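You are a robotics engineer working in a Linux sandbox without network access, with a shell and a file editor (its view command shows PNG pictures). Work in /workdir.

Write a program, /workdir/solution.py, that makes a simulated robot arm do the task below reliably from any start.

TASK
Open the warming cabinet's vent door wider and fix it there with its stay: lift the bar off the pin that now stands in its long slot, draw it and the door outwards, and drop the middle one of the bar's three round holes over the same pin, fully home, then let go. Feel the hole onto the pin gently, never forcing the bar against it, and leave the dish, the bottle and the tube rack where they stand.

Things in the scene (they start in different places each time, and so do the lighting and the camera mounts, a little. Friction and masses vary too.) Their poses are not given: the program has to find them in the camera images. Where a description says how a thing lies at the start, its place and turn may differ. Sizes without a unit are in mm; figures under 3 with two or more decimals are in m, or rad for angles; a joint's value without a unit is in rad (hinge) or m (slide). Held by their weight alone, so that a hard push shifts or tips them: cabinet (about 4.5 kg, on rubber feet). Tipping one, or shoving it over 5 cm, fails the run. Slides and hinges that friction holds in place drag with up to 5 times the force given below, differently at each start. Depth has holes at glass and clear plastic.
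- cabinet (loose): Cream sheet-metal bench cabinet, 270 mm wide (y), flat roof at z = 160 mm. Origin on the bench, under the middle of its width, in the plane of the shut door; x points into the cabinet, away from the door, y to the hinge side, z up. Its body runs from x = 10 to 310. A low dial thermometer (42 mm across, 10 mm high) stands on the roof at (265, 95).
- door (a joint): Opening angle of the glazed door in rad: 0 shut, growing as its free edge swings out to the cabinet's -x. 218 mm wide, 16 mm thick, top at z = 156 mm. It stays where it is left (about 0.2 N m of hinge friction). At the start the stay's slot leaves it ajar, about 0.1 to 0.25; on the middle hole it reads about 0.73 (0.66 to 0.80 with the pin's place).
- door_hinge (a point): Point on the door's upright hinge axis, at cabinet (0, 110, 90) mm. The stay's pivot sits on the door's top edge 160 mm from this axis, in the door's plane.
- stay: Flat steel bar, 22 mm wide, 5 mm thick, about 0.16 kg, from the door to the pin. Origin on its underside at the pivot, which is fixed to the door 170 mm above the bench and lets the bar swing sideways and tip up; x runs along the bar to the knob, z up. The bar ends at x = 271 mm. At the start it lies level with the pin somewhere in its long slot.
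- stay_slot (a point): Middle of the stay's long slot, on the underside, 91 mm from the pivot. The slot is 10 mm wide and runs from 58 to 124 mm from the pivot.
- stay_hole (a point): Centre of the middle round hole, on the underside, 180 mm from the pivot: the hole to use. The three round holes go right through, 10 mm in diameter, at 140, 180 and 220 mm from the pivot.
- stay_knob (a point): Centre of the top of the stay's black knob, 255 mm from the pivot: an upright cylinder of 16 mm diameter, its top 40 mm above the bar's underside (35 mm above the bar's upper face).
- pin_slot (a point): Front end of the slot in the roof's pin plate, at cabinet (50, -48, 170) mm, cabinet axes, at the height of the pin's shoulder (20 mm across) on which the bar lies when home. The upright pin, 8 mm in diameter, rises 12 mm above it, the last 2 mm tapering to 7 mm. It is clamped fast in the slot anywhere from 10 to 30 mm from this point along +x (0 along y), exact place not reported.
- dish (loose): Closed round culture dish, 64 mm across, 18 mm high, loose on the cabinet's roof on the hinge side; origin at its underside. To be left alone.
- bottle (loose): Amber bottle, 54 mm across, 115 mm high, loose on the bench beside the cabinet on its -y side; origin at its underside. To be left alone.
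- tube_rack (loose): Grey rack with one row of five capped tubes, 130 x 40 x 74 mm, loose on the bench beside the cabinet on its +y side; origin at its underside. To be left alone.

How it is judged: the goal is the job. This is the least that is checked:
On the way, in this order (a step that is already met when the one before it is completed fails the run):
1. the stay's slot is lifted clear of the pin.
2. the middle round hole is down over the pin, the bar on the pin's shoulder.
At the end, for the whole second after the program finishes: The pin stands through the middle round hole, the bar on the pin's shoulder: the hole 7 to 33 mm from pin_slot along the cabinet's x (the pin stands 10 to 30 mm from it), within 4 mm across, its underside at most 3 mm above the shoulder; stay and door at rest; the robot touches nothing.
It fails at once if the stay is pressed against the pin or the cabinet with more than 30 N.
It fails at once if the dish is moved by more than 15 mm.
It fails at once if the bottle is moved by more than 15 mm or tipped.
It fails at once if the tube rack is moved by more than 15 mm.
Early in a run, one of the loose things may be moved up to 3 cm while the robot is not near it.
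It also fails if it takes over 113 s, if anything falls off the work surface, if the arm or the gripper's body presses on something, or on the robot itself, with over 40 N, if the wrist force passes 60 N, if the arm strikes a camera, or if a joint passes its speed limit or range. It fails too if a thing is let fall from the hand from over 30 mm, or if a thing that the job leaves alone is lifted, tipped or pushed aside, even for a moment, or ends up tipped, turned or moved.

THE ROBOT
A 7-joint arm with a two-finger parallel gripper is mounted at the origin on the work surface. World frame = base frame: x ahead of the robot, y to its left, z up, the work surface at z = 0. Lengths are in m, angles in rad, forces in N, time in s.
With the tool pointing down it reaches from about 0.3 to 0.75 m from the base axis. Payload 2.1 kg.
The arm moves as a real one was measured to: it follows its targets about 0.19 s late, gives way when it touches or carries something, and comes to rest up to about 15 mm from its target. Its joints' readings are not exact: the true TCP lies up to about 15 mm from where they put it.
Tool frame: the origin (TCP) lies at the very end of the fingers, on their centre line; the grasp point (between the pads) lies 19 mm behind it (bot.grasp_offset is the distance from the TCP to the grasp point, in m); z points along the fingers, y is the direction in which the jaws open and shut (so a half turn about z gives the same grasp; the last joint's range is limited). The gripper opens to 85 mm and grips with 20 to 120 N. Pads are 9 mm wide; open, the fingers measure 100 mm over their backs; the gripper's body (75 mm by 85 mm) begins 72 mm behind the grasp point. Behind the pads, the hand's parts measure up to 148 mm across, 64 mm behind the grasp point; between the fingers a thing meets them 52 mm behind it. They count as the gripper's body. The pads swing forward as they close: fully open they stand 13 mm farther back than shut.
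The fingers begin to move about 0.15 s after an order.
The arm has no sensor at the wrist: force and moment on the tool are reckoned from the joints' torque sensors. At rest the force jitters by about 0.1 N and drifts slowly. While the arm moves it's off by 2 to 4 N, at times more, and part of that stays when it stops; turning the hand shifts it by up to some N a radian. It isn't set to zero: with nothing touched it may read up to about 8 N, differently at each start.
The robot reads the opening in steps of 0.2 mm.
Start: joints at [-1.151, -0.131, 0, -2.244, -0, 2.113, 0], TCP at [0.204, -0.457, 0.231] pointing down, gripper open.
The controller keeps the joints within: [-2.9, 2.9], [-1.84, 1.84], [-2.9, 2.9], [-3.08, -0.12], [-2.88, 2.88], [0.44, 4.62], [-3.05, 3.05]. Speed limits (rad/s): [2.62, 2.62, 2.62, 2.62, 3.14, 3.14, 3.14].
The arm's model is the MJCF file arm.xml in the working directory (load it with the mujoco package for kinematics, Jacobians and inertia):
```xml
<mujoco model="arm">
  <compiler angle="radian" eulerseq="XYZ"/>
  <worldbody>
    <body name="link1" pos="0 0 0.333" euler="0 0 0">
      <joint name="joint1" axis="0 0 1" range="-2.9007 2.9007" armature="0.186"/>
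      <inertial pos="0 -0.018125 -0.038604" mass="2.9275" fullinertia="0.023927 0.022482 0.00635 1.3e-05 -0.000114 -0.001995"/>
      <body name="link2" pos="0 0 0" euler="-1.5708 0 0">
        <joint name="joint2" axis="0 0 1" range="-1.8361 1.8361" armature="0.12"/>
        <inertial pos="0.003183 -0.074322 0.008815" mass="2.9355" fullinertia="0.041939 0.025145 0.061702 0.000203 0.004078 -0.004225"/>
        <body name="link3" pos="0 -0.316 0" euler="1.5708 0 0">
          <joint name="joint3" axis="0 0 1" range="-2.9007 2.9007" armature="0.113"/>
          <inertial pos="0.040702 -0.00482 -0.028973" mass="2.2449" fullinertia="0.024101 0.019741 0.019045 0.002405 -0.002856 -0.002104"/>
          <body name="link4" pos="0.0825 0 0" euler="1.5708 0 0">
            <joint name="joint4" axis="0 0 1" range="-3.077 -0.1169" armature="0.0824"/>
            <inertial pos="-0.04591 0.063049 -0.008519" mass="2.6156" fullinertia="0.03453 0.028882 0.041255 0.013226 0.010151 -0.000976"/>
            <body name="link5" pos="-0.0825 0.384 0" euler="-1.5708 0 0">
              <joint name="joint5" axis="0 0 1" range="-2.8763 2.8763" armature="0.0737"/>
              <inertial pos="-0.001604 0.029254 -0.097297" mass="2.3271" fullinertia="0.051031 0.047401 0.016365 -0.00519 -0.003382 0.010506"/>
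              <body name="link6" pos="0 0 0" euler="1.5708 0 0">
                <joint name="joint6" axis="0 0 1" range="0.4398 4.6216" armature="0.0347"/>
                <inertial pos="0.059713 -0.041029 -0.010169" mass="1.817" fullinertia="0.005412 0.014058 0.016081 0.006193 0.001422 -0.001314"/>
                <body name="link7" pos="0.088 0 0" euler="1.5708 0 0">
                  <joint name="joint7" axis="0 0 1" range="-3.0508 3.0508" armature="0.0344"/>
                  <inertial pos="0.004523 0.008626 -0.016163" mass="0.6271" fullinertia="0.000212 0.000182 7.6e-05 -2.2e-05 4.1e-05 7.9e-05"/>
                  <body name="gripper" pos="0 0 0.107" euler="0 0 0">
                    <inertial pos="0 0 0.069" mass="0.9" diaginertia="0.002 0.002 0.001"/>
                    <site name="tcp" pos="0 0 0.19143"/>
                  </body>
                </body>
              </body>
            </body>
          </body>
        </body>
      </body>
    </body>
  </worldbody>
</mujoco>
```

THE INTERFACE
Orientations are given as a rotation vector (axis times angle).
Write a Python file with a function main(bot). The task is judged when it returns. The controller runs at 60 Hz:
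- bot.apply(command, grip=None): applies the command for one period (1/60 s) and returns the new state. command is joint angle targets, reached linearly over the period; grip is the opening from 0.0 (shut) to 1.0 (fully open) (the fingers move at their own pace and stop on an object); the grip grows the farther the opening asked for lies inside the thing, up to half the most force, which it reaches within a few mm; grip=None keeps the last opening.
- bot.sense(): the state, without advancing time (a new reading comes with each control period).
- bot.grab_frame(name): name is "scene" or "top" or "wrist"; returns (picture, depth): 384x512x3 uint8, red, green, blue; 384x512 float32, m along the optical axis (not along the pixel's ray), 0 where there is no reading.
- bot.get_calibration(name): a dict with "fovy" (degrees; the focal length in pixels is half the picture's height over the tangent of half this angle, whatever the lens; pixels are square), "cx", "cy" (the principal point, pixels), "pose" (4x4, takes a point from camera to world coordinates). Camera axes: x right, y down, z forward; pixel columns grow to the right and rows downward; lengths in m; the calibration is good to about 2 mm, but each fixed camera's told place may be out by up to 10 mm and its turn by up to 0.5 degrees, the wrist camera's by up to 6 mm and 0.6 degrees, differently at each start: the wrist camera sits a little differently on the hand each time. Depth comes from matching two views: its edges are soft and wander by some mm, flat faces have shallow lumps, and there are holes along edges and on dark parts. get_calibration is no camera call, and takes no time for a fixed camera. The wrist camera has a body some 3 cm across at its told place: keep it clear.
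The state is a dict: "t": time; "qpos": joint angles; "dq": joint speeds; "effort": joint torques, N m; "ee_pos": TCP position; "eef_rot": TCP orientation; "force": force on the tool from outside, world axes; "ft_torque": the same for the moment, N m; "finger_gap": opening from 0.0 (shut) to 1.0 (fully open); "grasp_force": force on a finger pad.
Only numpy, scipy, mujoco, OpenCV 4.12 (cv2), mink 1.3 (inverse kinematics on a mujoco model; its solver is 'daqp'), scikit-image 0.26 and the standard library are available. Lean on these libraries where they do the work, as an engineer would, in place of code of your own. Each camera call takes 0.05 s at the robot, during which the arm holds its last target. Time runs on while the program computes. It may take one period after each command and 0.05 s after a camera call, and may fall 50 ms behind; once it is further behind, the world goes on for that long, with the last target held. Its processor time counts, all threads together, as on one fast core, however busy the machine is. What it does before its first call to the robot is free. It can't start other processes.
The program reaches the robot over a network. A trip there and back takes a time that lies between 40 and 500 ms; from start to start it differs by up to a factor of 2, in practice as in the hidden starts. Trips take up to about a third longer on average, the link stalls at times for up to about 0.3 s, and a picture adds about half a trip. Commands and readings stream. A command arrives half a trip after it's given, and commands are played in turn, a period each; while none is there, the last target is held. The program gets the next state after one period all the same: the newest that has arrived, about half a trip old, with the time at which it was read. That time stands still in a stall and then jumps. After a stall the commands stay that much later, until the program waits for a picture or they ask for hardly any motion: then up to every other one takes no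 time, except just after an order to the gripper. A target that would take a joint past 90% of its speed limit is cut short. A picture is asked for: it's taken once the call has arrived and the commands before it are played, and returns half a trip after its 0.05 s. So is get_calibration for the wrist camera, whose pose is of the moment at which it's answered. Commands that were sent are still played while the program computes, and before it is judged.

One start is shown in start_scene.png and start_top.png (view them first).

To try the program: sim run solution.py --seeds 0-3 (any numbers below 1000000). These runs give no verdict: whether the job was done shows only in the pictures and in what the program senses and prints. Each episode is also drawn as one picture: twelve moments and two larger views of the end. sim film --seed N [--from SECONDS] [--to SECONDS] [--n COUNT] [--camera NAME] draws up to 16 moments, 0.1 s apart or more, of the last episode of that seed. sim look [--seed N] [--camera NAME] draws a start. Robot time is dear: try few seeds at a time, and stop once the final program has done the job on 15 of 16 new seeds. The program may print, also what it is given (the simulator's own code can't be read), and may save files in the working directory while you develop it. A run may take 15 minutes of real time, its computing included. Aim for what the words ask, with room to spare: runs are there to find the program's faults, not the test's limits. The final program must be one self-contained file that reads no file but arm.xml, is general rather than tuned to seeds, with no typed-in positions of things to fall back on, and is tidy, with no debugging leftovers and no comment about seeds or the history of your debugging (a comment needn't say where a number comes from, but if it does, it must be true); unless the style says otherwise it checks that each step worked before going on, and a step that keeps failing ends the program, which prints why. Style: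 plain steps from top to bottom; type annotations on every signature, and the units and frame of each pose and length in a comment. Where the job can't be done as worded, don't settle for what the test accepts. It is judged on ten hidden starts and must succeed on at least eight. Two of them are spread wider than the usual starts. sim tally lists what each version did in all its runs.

View /workdir/start_scene.png

View /workdir/start_top.png

```bash
cd /workdir; ls -la; sim --help; nproc; python -V
```

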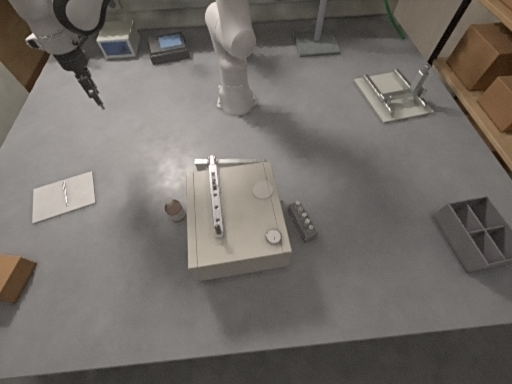

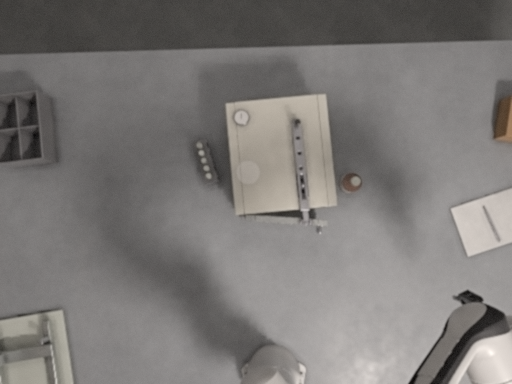

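```text
total 468
drwxr-xr-x  3 agent agent   4096 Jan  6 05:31 .
drwxr-xr-x 23 root  root    4096 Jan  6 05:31 ..
-rw-r--r--  1 agent agent   2520 Jan  1  1970 arm.xml
drwxr-xr-x  2 agent agent   4096 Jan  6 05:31 pics
-rw-r--r--  1 agent agent 240917 Jan  1  1970 start_scene.png
-rw-r--r--  1 agent agent 219126 Jan  1  1970 start_top.png
usage: sim [-h] {run,look,film,tally} ...

positional arguments:
  {run,look,film,tally}

options:
  -h, --help            show this help message and exit
4
Python 3.13.15
```

```bash
cd /workdir; sim run --help; sim look --help; sim film --help; sim tally --help; ls pics; python -c "
import cv2
for n,(x,y) in dict(top=(200,80),scene=(150,130)).items():
    i=cv2.imread(f'start_{n}.png');print(i.shape)
    cv2.imwrite(f'/tmp/{n}.png',cv2.resize(i[y:y+170,x:x+180],None,fx=5,fy=5,interpolation=cv2.INTER_CUBIC))
"; pip list 2>/dev/null
```

View /tmp/top.png

View /tmp/scene.png

```text
usage: sim run [-h] [--seeds SEEDS] [--film] program

positional arguments:
  program

options:
  -h, --help     show this help message and exit
  --seeds SEEDS
  --film
usage: sim look [-h] [--seed SEED] [--camera CAMERA]

options:
  -h, --help       show this help message and exit
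  --seed SEED
  --camera CAMERA
usage: sim film [-h] [--seed SEED] [--from START] [--to STOP] [--n N]
                [--camera CAMERA]

options:
  -h, --help       show this help message and exit
  --seed SEED
  --from START
  --to STOP
  --n N
  --camera CAMERA
usage: sim tally [-h] [program]

positional arguments:
  program

options:
  -h, --help  show this help message and exit
(384, 512, 3)
(384, 512, 3)
```

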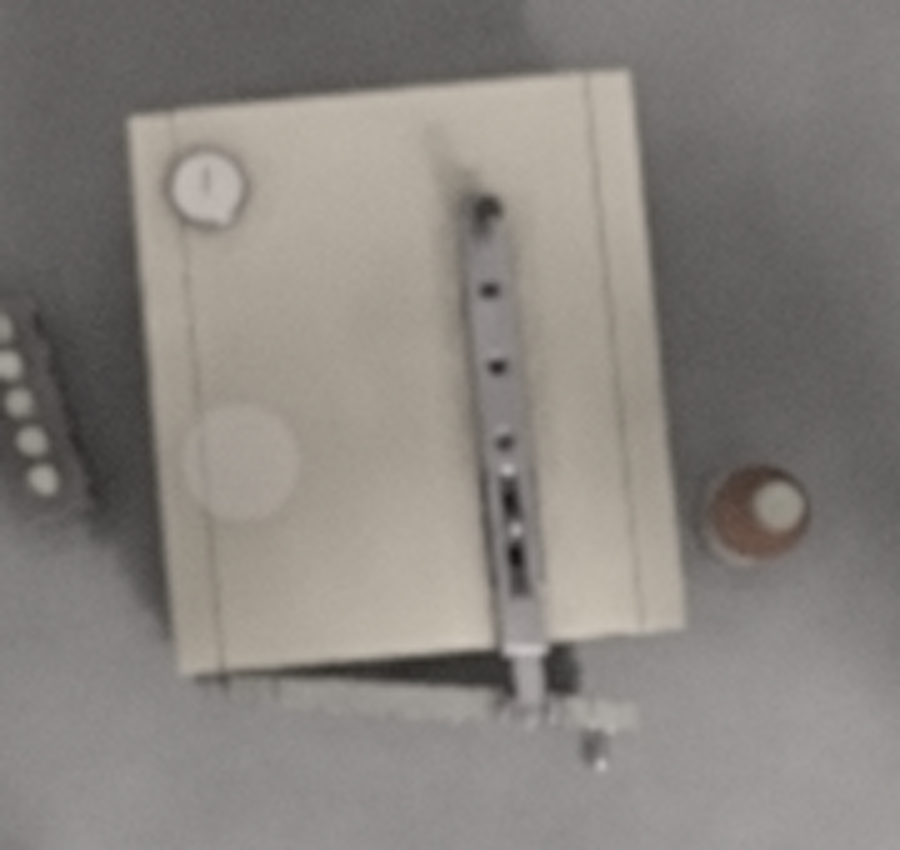

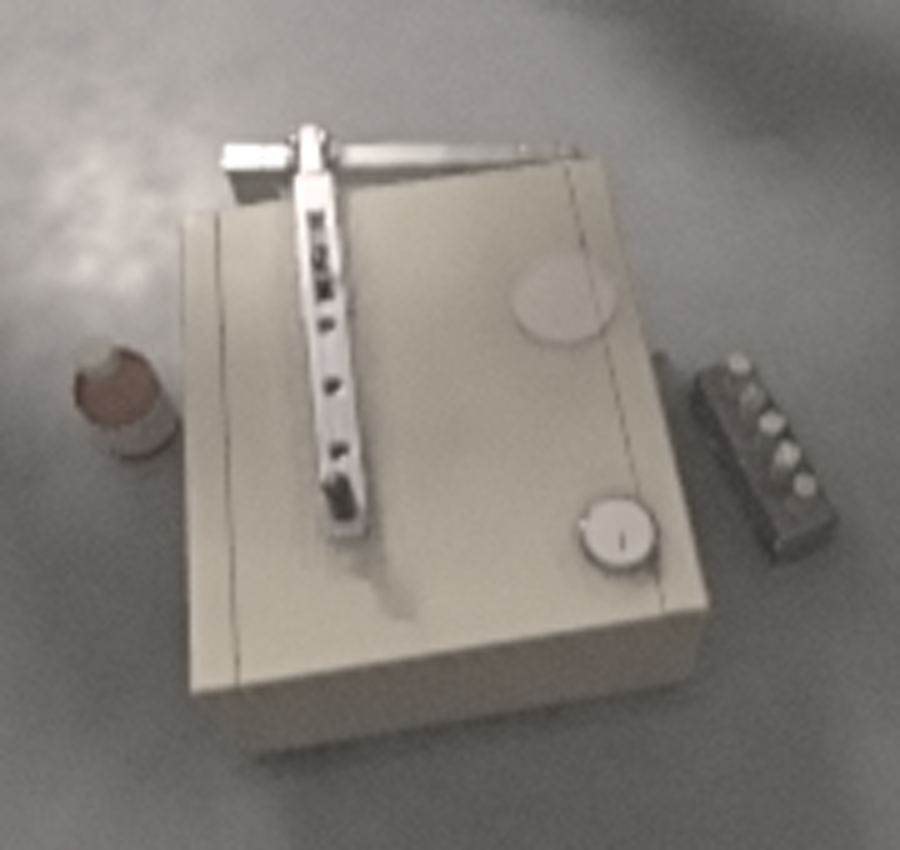

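```bash
cd /workdir; for s in 1 2 3 4 5 6; do sim look --seed $s --camera top; done; sim look --seed 1 --camera wrist; ls pics
```

```text
picture: /workdir/pics/look_1.png
picture: /workdir/pics/look_2.png
picture: /workdir/pics/look_3.png
picture: /workdir/pics/look_4.png
picture: /workdir/pics/look_5.png
picture: /workdir/pics/look_6.png
picture: /workdir/pics/look_7.png
look_1.png
look_2.png
look_3.png
look_4.png
look_5.png
look_6.png
look_7.png
```

```bash
cd /workdir; python -c "
import cv2,numpy as np
I=[cv2.imread(f'pics/look_{i}.png') for i in range(1,8)]
print([i.shape for i in I])
I=[cv2.resize(i,(512,384)) for i in I]+[np.zeros((384,512,3),np.uint8)]*2
cv2.imwrite('/tmp/m.png',np.vstack([np.hstack(I[k:k+3]) for k in (0,3,6)]))
"
```

View /tmp/m.png

```text
[(384, 512, 3), (384, 512, 3), (384, 512, 3), (384, 512, 3), (384, 512, 3), (384, 512, 3), (384, 512, 3)]
```

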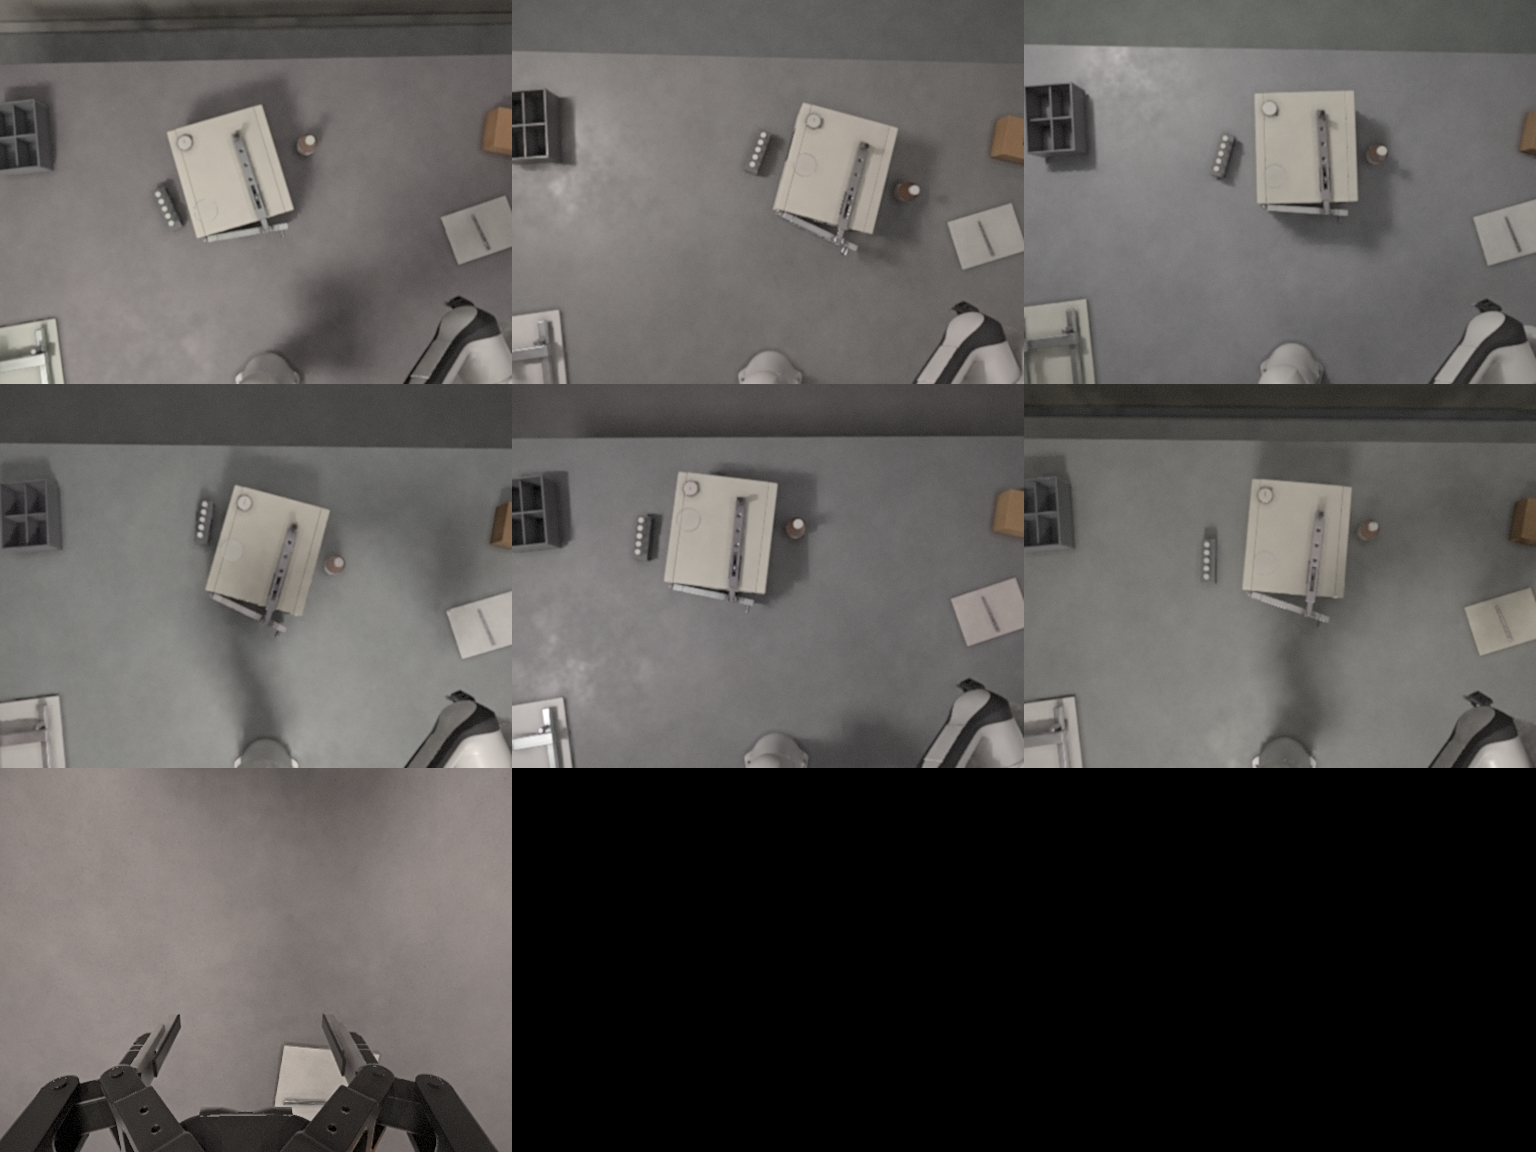

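```bash
cd /workdir; mkdir -p dev data; cat > dev/p0.py <<'E'
import numpy as np, pickle, time
def main(bot):
    s=bot.sense(); print(s, bot.grasp_offset)
    D={'s':s}
    for n in ('top','scene','wrist'):
        D[n]=(bot.grab_frame(n),bot.get_calibration(n)); print(n,D[n][1],bot.sense()['t'])
    D['top2']=bot.grab_frame('top')
    pickle.dump(D,open(f'data/p0_{int(time.time()*1000)}.pkl','wb'))
E
sim run dev/p0.py --seeds 1; ls data pics
```

```text
seed 1: ran (4.04 s)
  peaks (forces smoothed over 0.04 s; joint_speed as a share of its limit): {'wrist_N': 0.05, 'joint_speed': 0.0}
  printed:
    {'t': 0.0, 'qpos': array([-1.15099730e+00, -1.29252432e-01,  2.95500075e-06, -2.24310721e+00,
            4.50257622e-06,  2.11239401e+00, -6.89360467e-06]), 'dq': array([-0.00080005, -0.00039438,  0.00097274,  0.00048728,  0.00049484,
            0.00045394,  0.00092742]), 'effort': array([ 6.40782402e-01, -2.71131033e+01,  5.40926030e-01,  2.29418149e+01,
            7.41561108e-01,  2.21532212e+00,  8.97983308e-03]), 'ee_pos': array([ 0.20380403, -0.45661449,  0.2306398 ]), 'eef_rot': array([-2.63488460e+00,  1.70937733e+00,  1.92150198e-03]), 'force': array([-0.29585522, -2.27821495, -0.49377985]), 'ft_torque': array([-0.01627722, -0.00042508, -0.04498519]), 'grasp_force': 0.0, 'finger_gap': 1.000983606557377} 0.0187
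    top {'fovy': 48.435795466365256, 'cx': 250.21659566653778, 'cy': 189.03824717800256, 'pose': array([[-0.02033474, -0.99654823,  0.08048675,  0.44321852],
           [-0.99978583,  0.02057821,  0.00219659,  0.04809494],
           [-0.00384528, -0.08042484, -0.99675326,  1.2989273 ],
           [ 0.        ,  0.        ,  0.        ,  1.        ]])} 0.3917
    scene {'fovy': 72.85038908272107, 'cx': 256.5001792070164, 'cy': 189.74745927684006, 'pose': array([[ 1.17067447e-01,  8.36075524e-01, -5.35978480e-01,
             9.59495504e-01],
           [ 9.93102080e-01, -9.49697452e-02,  6.87677708e-02,
            -6.58704048e-04],
           [ 6.59331031e-03, -5.40331811e-01, -8.41426207e-01,
             7.95090430e-01],
           [ 0.00000000e+00,  0.00000000e+00,  0.00000000e+00,
             1.00000000e+00]])} 1.025
    wrist {'fovy': 66.89529101494557, 'cx': 257.74657190549954, 'cy': 191.18643676594115, 'pose': array([[ 9.12971167e-01,  3.89704194e-01,  1.20889571e-01,
             1.68298627e-01],
           [ 4.08024070e-01, -8.71923338e-01, -2.70677024e-01,
            -3.77853923e-01],
           [-7.75332718e-05,  2.96446174e-01, -9.55049559e-01,
             4.01998870e-01],
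           [ 0.00000000e+00,  0.00000000e+00,  0.00000000e+00,
             1.00000000e+00]])} 1.975
1 run
data:
p0_1799213545162.pkl

pics:
look_1.png
look_2.png
look_3.png
look_4.png
look_5.png
look_6.png
look_7.png
```

```bash
cd /workdir; cat > dev/a0.py <<'E'
import pickle,glob,numpy as np,cv2
from scipy.spatial.transform import Rotation as R
np.set_printoptions(precision=4,suppress=True)
D=pickle.load(open(sorted(glob.glob('data/p0*'))[-1],'rb'))
s=D['s'];T=np.eye(4);T[:3,:3]=R.from_rotvec(s['eef_rot']).as_matrix();T[:3,3]=s['ee_pos']
print(T);print(np.linalg.inv(T)@D['wrist'][1]['pose'])
out=[]
for n in ('top','scene','wrist'):
    (im,d),c=D[n];f=192/np.tan(np.radians(c['fovy']/2))
    v,u=np.mgrid[:384,:512]
    P=np.stack([(u-c['cx'])/f*d,(v-c['cy'])/f*d,d],-1)@c['pose'][:3,:3].T+c['pose'][:3,3]
    z=P[...,2]
    a=cv2.applyColorMap(np.clip((z+.02)/.25*255,0,255).astype(np.uint8),cv2.COLORMAP_TURBO);a[d==0]=0
    b=cv2.applyColorMap(np.clip((z-.14)/.06*255 if n!='wrist' else (z+.02)/.04*255,0,255).astype(np.uint8),cv2.COLORMAP_TURBO);b[d==0]=0
    out.append(np.hstack([im[...,::-1],a,b]))
    print(n,np.median(z[d>0]))
cv2.imwrite('/tmp/m.png',np.vstack(out))
E
python dev/a0.py
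```

View /tmp/m.png

```text
[[ 0.4076 -0.9132 -0.0006  0.2038]
 [-0.9132 -0.4076  0.0013 -0.4566]
 [-0.0015 -0.     -1.      0.2306]
 [ 0.      0.      0.      1.    ]]
[[-0.0005  0.9546  0.2978 -0.0866]
 [-1.     -0.0005 -0.0001  0.0003]
 [ 0.0001 -0.2978  0.9546 -0.1712]
 [ 0.      0.      0.      1.    ]]
top -0.003261514780314556
scene 0.0005417906273506579
wrist 0.006911059127403085
```

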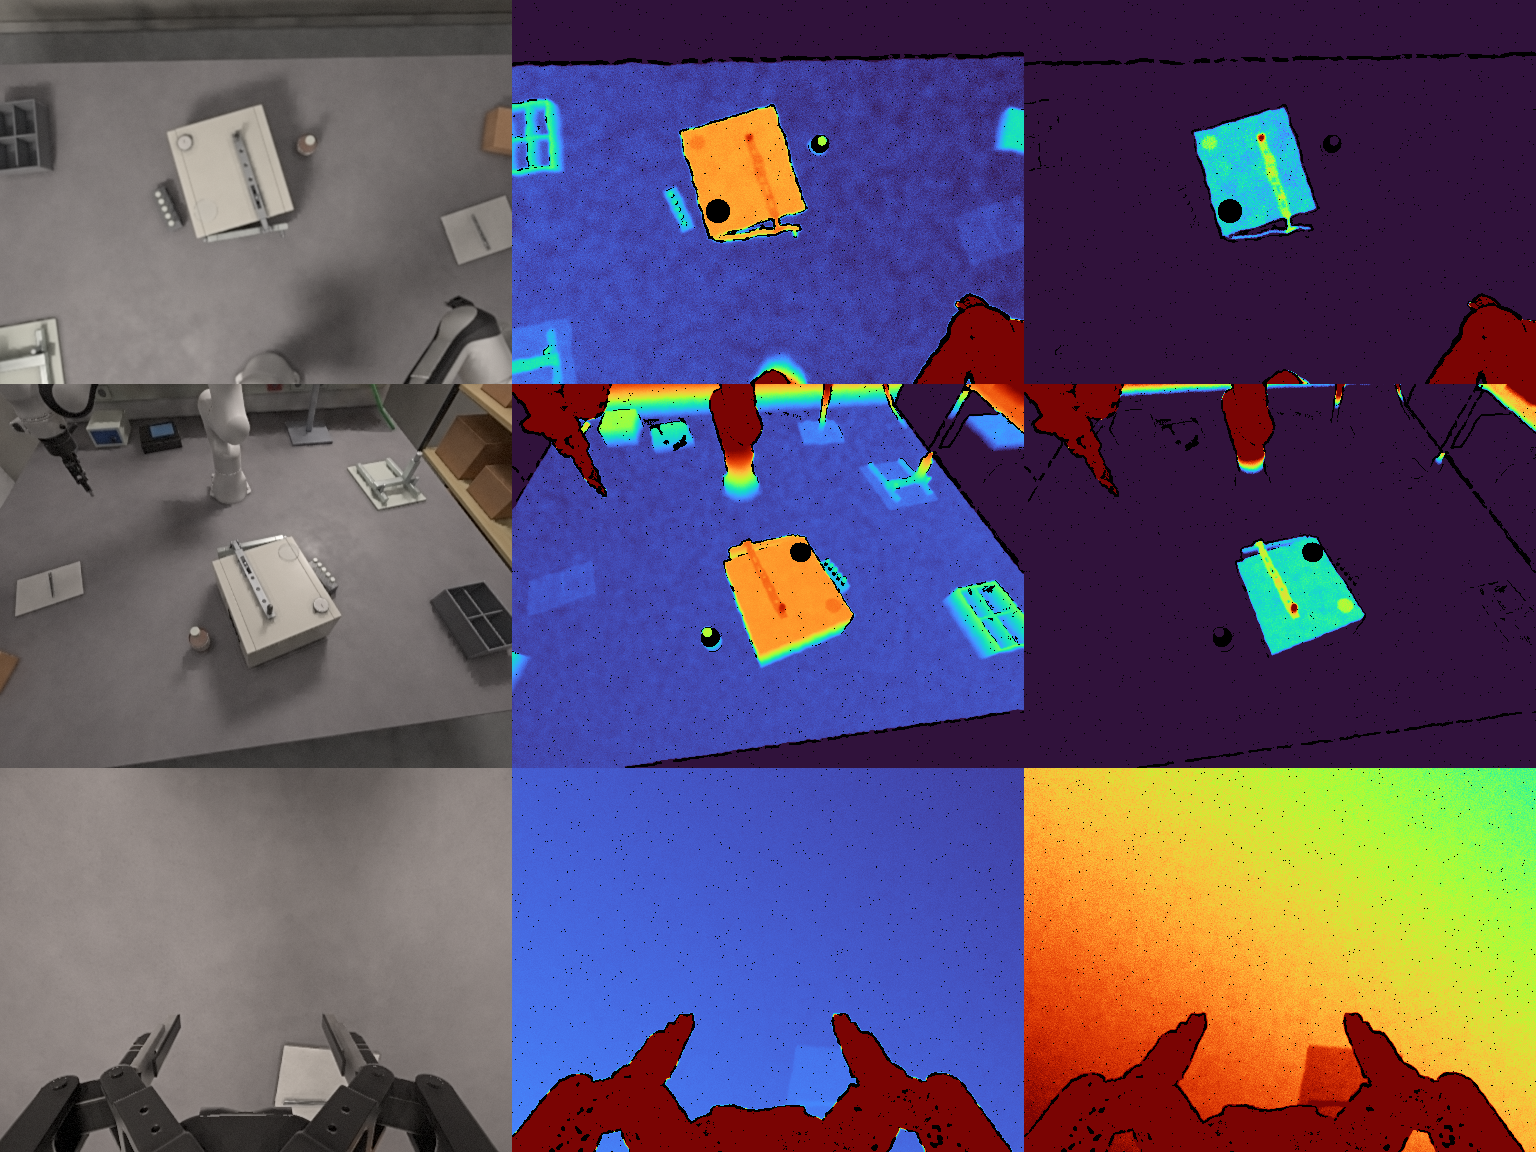

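```bash
cd /workdir; cat > dev/p1.py <<'E'
import numpy as np, pickle, time, cv2, mujoco, mink
from scipy.spatial.transform import Rotation as R
model=mujoco.MjModel.from_xml_path('arm.xml')
cfg=mink.Configuration(model)
task=mink.FrameTask('tcp','site',1.0,0.5,lm_damping=0)
post=mink.PostureTask(model,cost=1e-3)
def ik(T,q):
    cfg.update(q); task.set_target(mink.SE3.from_matrix(T))
    for i in range(20):
        qq=cfg.q.copy(); qq[2]=0; post.set_target(qq)
        v=mink.solve_ik(cfg,[task,post],1.0,'daqp',damping=1e-6); cfg.integrate_inplace(v,1.0)
        if np.abs(v).max()<1e-5:break
    return cfg.q.copy()
def fk(q):
    cfg.update(q); return cfg.get_transform_frame_to_world('tcp','site').as_matrix()
def down(p,yaw):
    T=np.eye(4);T[:3,:3]=R.from_euler('xz',[np.pi,yaw]).as_matrix();T[:3,3]=p;return T
def cloud(d,c):
    f=192/np.tan(np.radians(c['fovy']/2)); v,u=np.mgrid[:384,:512]
    return np.stack([(u-c['cx'])/f*d,(v-c['cy'])/f*d,d],-1)@c['pose'][:3,:3].T+c['pose'][:3,3]
def main(bot):
    LOG=[];D={'log':LOG,'shots':[]}
    q=bot.sense()['qpos'].copy()
    im,d=bot.grab_frame('top');c=bot.get_calibration('top');D['top']=(im,d,c)
    P=cloud(d,c);m=((P[...,2]>.13)&(P[...,2]<.23)&(d>0)).astype(np.uint8)
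    m=cv2.morphologyEx(m,cv2.MORPH_CLOSE,np.ones((3,3)));m=cv2.morphologyEx(m,cv2.MORPH_OPEN,np.ones((11,11)))
    n,l,st,_=cv2.connectedComponentsWithStats(m);k=1+np.argmax(st[1:,4]);pts=P[(l==k)&(d>0)]
    z0=np.median(pts[:,2]);b=pts[pts[:,2]>z0+.011];kn=pts[np.argsort(pts[:,2])[-8:]].mean(0)
    b=b[np.linalg.norm(b-kn,axis=1)<.3]
    dirs=np.arctan2(*(kn-b)[:,1::-1].T);yaw=np.median(dirs)
    print(z0,kn,yaw)
    def step(qn,g=None):
        s=bot.apply(qn,g);LOG.append((qn.copy(),s));return s
    def go(T,dur,g=None):
        nonlocal q
        q1=ik(T,q);n=int(dur*60)
        for i in range(1,n+1):
            a=i/n;a=a**3*(10-15*a+6*a*a);step(q+(q1-q)*a,g)
        q=q1
        for i in range(70):s=step(q)
        e=fk(s['qpos']);print('err',np.round((e[:3,3]-T[:3,3])*1e3,2),np.round(R.from_matrix(e[:3,:3]@T[:3,:3].T).as_rotvec(),4),np.round(s['force'],2),s['t'])
    def shot():
        im,d=bot.grab_frame('wrist');c=bot.get_calibration('wrist');D['shots'].append((im,d,c,bot.sense()))
    u=np.array([np.cos(yaw),np.sin(yaw),0]);w=np.array([-u[1],u[0],0]);kn[2]=0;Z=np.array([0,0,1.])
    go(down([.204,-.457,.33],-1.151),1)
    go(down(kn-.08*u+.33*Z,yaw),3);shot()
    go(down(kn-.08*u+.26*Z,yaw),1);shot()
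    go(down(kn+.26*Z,yaw),1);shot()
    go(down(kn+.24*Z,yaw),1,.45);shot()
    go(down(kn+.24*Z,yaw),.5,.19);shot()
    go(down(kn+.24*Z,yaw),.5,.0);shot()
    for k in (1,2,3,4,6,8,6,4,2,0): go(down(kn+.24*Z+u*k*1e-3,yaw),.3)
    for k in (1,2,3,4,6,8,6,4,2,0): go(down(kn+.24*Z+w*k*1e-3,yaw),.3)
    shot()
    pickle.dump(D,open(f'data/p1_{int(time.time()*1000)}.pkl','wb'))
E
sim run dev/p1.py --seeds 2
cat > dev/a1.py <<'E'
import pickle,glob,numpy as np,cv2,sys
sys.path.insert(0,'dev');from p1 import *
D=pickle.load(open(sorted(glob.glob('data/p1*'))[-1],'rb'))
out=[]
for im,d,c,s in D['shots'][:6]:
    z=cloud(d,c)[...,2]
    b=cv2.applyColorMap(np.clip((z-.14)/.08*255,0,255).astype(np.uint8),cv2.COLORMAP_TURBO);b[d==0]=0
    out.append(np.hstack([im[...,::-1],b]))
    print((np.linalg.inv(fk(s['qpos']))@c['pose']).round(4)[:3].ravel())
cv2.imwrite('/tmp/m.png',np.vstack([np.hstack(out[i:i+2]) for i in (0,2,4)]))
cv2.imwrite('/tmp/z.png',cv2.resize(D['shots'][1][0][:,128:384,::-1],None,fx=3,fy=3,interpolation=cv2.INTER_CUBIC))
E
python dev/a1.py
```

View /tmp/m.png

View /tmp/z.png

```text
seed 2: ran (53.02 s, 0.09 s of it while the program computed)
  peaks (forces smoothed over 0.04 s; joint_speed as a share of its limit): {'wrist_N': 1.01, 'joint_speed': 0.24}
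  printed:
    0.16871925936839616 [ 0.65750656 -0.23194069  0.21495434] -0.2493620927819752
    err [ 0.89 -2.04 -3.66] [-0.0071 -0.0032  0.    ] [-0.67 -1.51 -3.86] 2.5167
    err [-0.62  0.87 -3.73] [-0.0014 -0.0089 -0.0173] [-1.38 -0.13 -0.86] 6.675
    err [ 0.24  0.65 -2.15] [ 0.0075  0.0147 -0.0174] [ 0.96 -0.05 -1.15] 9.6583
    err [-1.3   0.1  -2.98] [ 0.0016 -0.0088 -0.0076] [ 0.57  0.59 -2.3 ] 12.625
    err [-2.24  0.52 -0.17] [ 0.0089  0.0114 -0.0076] [ 0.75  1.43 -0.6 ] 15.5917
    err [-2.24  0.51 -0.18] [ 0.0089  0.0114 -0.0076] [ 0.77  1.38 -0.76] 18.0667
    err [-2.25  0.49 -0.17] [ 0.0089  0.0114 -0.0076] [ 0.8   1.6  -0.85] 20.5333
    err [-3.19  0.81 -0.19] [ 0.0089  0.0114 -0.0075] [ 0.86  1.46 -0.76] 22.8167
    err [-4.13  1.15 -0.26] [ 0.009   0.0115 -0.0074] [ 0.71  1.43 -0.69] 24.2417
    err [-5.15  1.47 -0.76] [ 0.0092  0.0122 -0.0073] [ 0.77  1.16 -0.75] 25.75
    err [-6.1   1.8  -1.21] [ 0.0094  0.0126 -0.0072] [ 0.51  0.59 -0.94] 27.2
    err [-7.35  2.21 -1.82] [ 0.0094  0.0126 -0.007 ] [ 0.56  0.68 -0.98] 28.675
    err [-6.52  1.91 -1.96] [ 0.0084  0.0096 -0.0067] [-1.03  0.76 -1.34] 30.1417
    err [-4.58  1.42 -1.99] [ 0.0084  0.0096 -0.0068] [-1.03  0.69 -1.4 ] 31.6083
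    err [-2.66  0.91 -2.  ] [ 0.0084  0.0096 -0.0068] [-1.06  0.75 -1.29] 33.0667
    err [-0.7   0.44 -1.98] [ 0.0084  0.0096 -0.0068] [-0.97  0.72 -1.34] 34.4667
    err [ 1.23 -0.07 -1.99] [ 0.0084  0.0096 -0.0068] [-0.92  0.67 -1.44] 36.0083
    err [ 1.15 -0.6  -1.97] [ 0.0084  0.0095 -0.0061] [-0.62  0.53 -1.47] 37.4833
    err [ 1.21 -0.64 -1.99] [ 0.0084  0.0096 -0.0047] [-0.51 -0.04 -1.64] 38.9417
    err [ 1.23 -0.69 -2.07] [ 0.0084  0.0098 -0.0033] [-0.6  -0.47 -1.98] 40.3833
    err [ 1.26 -0.78 -2.11] [ 0.0084  0.0098 -0.002 ] [-0.37 -0.83 -1.98] 41.875
    err [ 1.34 -0.77 -2.24] [0.0085 0.0101 0.0009] [-0.36 -1.28 -1.59] 43.3333
    err [ 1.38 -0.9  -2.37] [0.0086 0.0104 0.0036] [-0.25 -1.53 -2.03] 44.8167
    err [ 1.64  0.34 -2.36] [0.0081 0.0105 0.0026] [ 0.2  -1.27 -2.03] 46.2583
    err [ 1.61  0.75 -2.37] [0.007  0.0109 0.0004] [ 0.69 -0.71 -2.2 ] 47.7417
    err [ 1.58  1.21 -2.37] [ 0.006   0.0113 -0.0016] [ 1.1  -0.37 -1.94] 49.2083
    err [ 1.55  1.63 -2.37] [ 0.0051  0.0116 -0.0038] [ 1.18  0.22 -1.93] 50.675
seed 2 drawn, picture: /workdir/pics/film_2_2.png
1 run
[-5.000e-04  9.546e-01  2.978e-01 -8.660e-02 -1.000e+00 -5.000e-04
 -1.000e-04  3.000e-04  1.000e-04 -2.978e-01  9.546e-01 -1.712e-01]
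[-5.000e-04  9.546e-01  2.978e-01 -8.660e-02 -1.000e+00 -5.000e-04
 -1.000e-04  3.000e-04  1.000e-04 -2.978e-01  9.546e-01 -1.712e-01]
[-5.000e-04  9.546e-01  2.979e-01 -8.660e-02 -1.000e+00 -5.000e-04
 -1.000e-04  3.000e-04  1.000e-04 -2.979e-01  9.546e-01 -1.713e-01]
[-5.000e-04  9.546e-01  2.978e-01 -8.660e-02 -1.000e+00 -5.000e-04
 -1.000e-04  3.000e-04  1.000e-04 -2.978e-01  9.546e-01 -1.712e-01]
[-5.000e-04  9.546e-01  2.978e-01 -8.660e-02 -1.000e+00 -5.000e-04
 -1.000e-04  3.000e-04  1.000e-04 -2.978e-01  9.546e-01 -1.712e-01]
[-5.000e-04  9.546e-01  2.978e-01 -8.660e-02 -1.000e+00 -5.000e-04
 -1.000e-04  3.000e-04  1.000e-04 -2.978e-01  9.546e-01 -1.712e-01]
```

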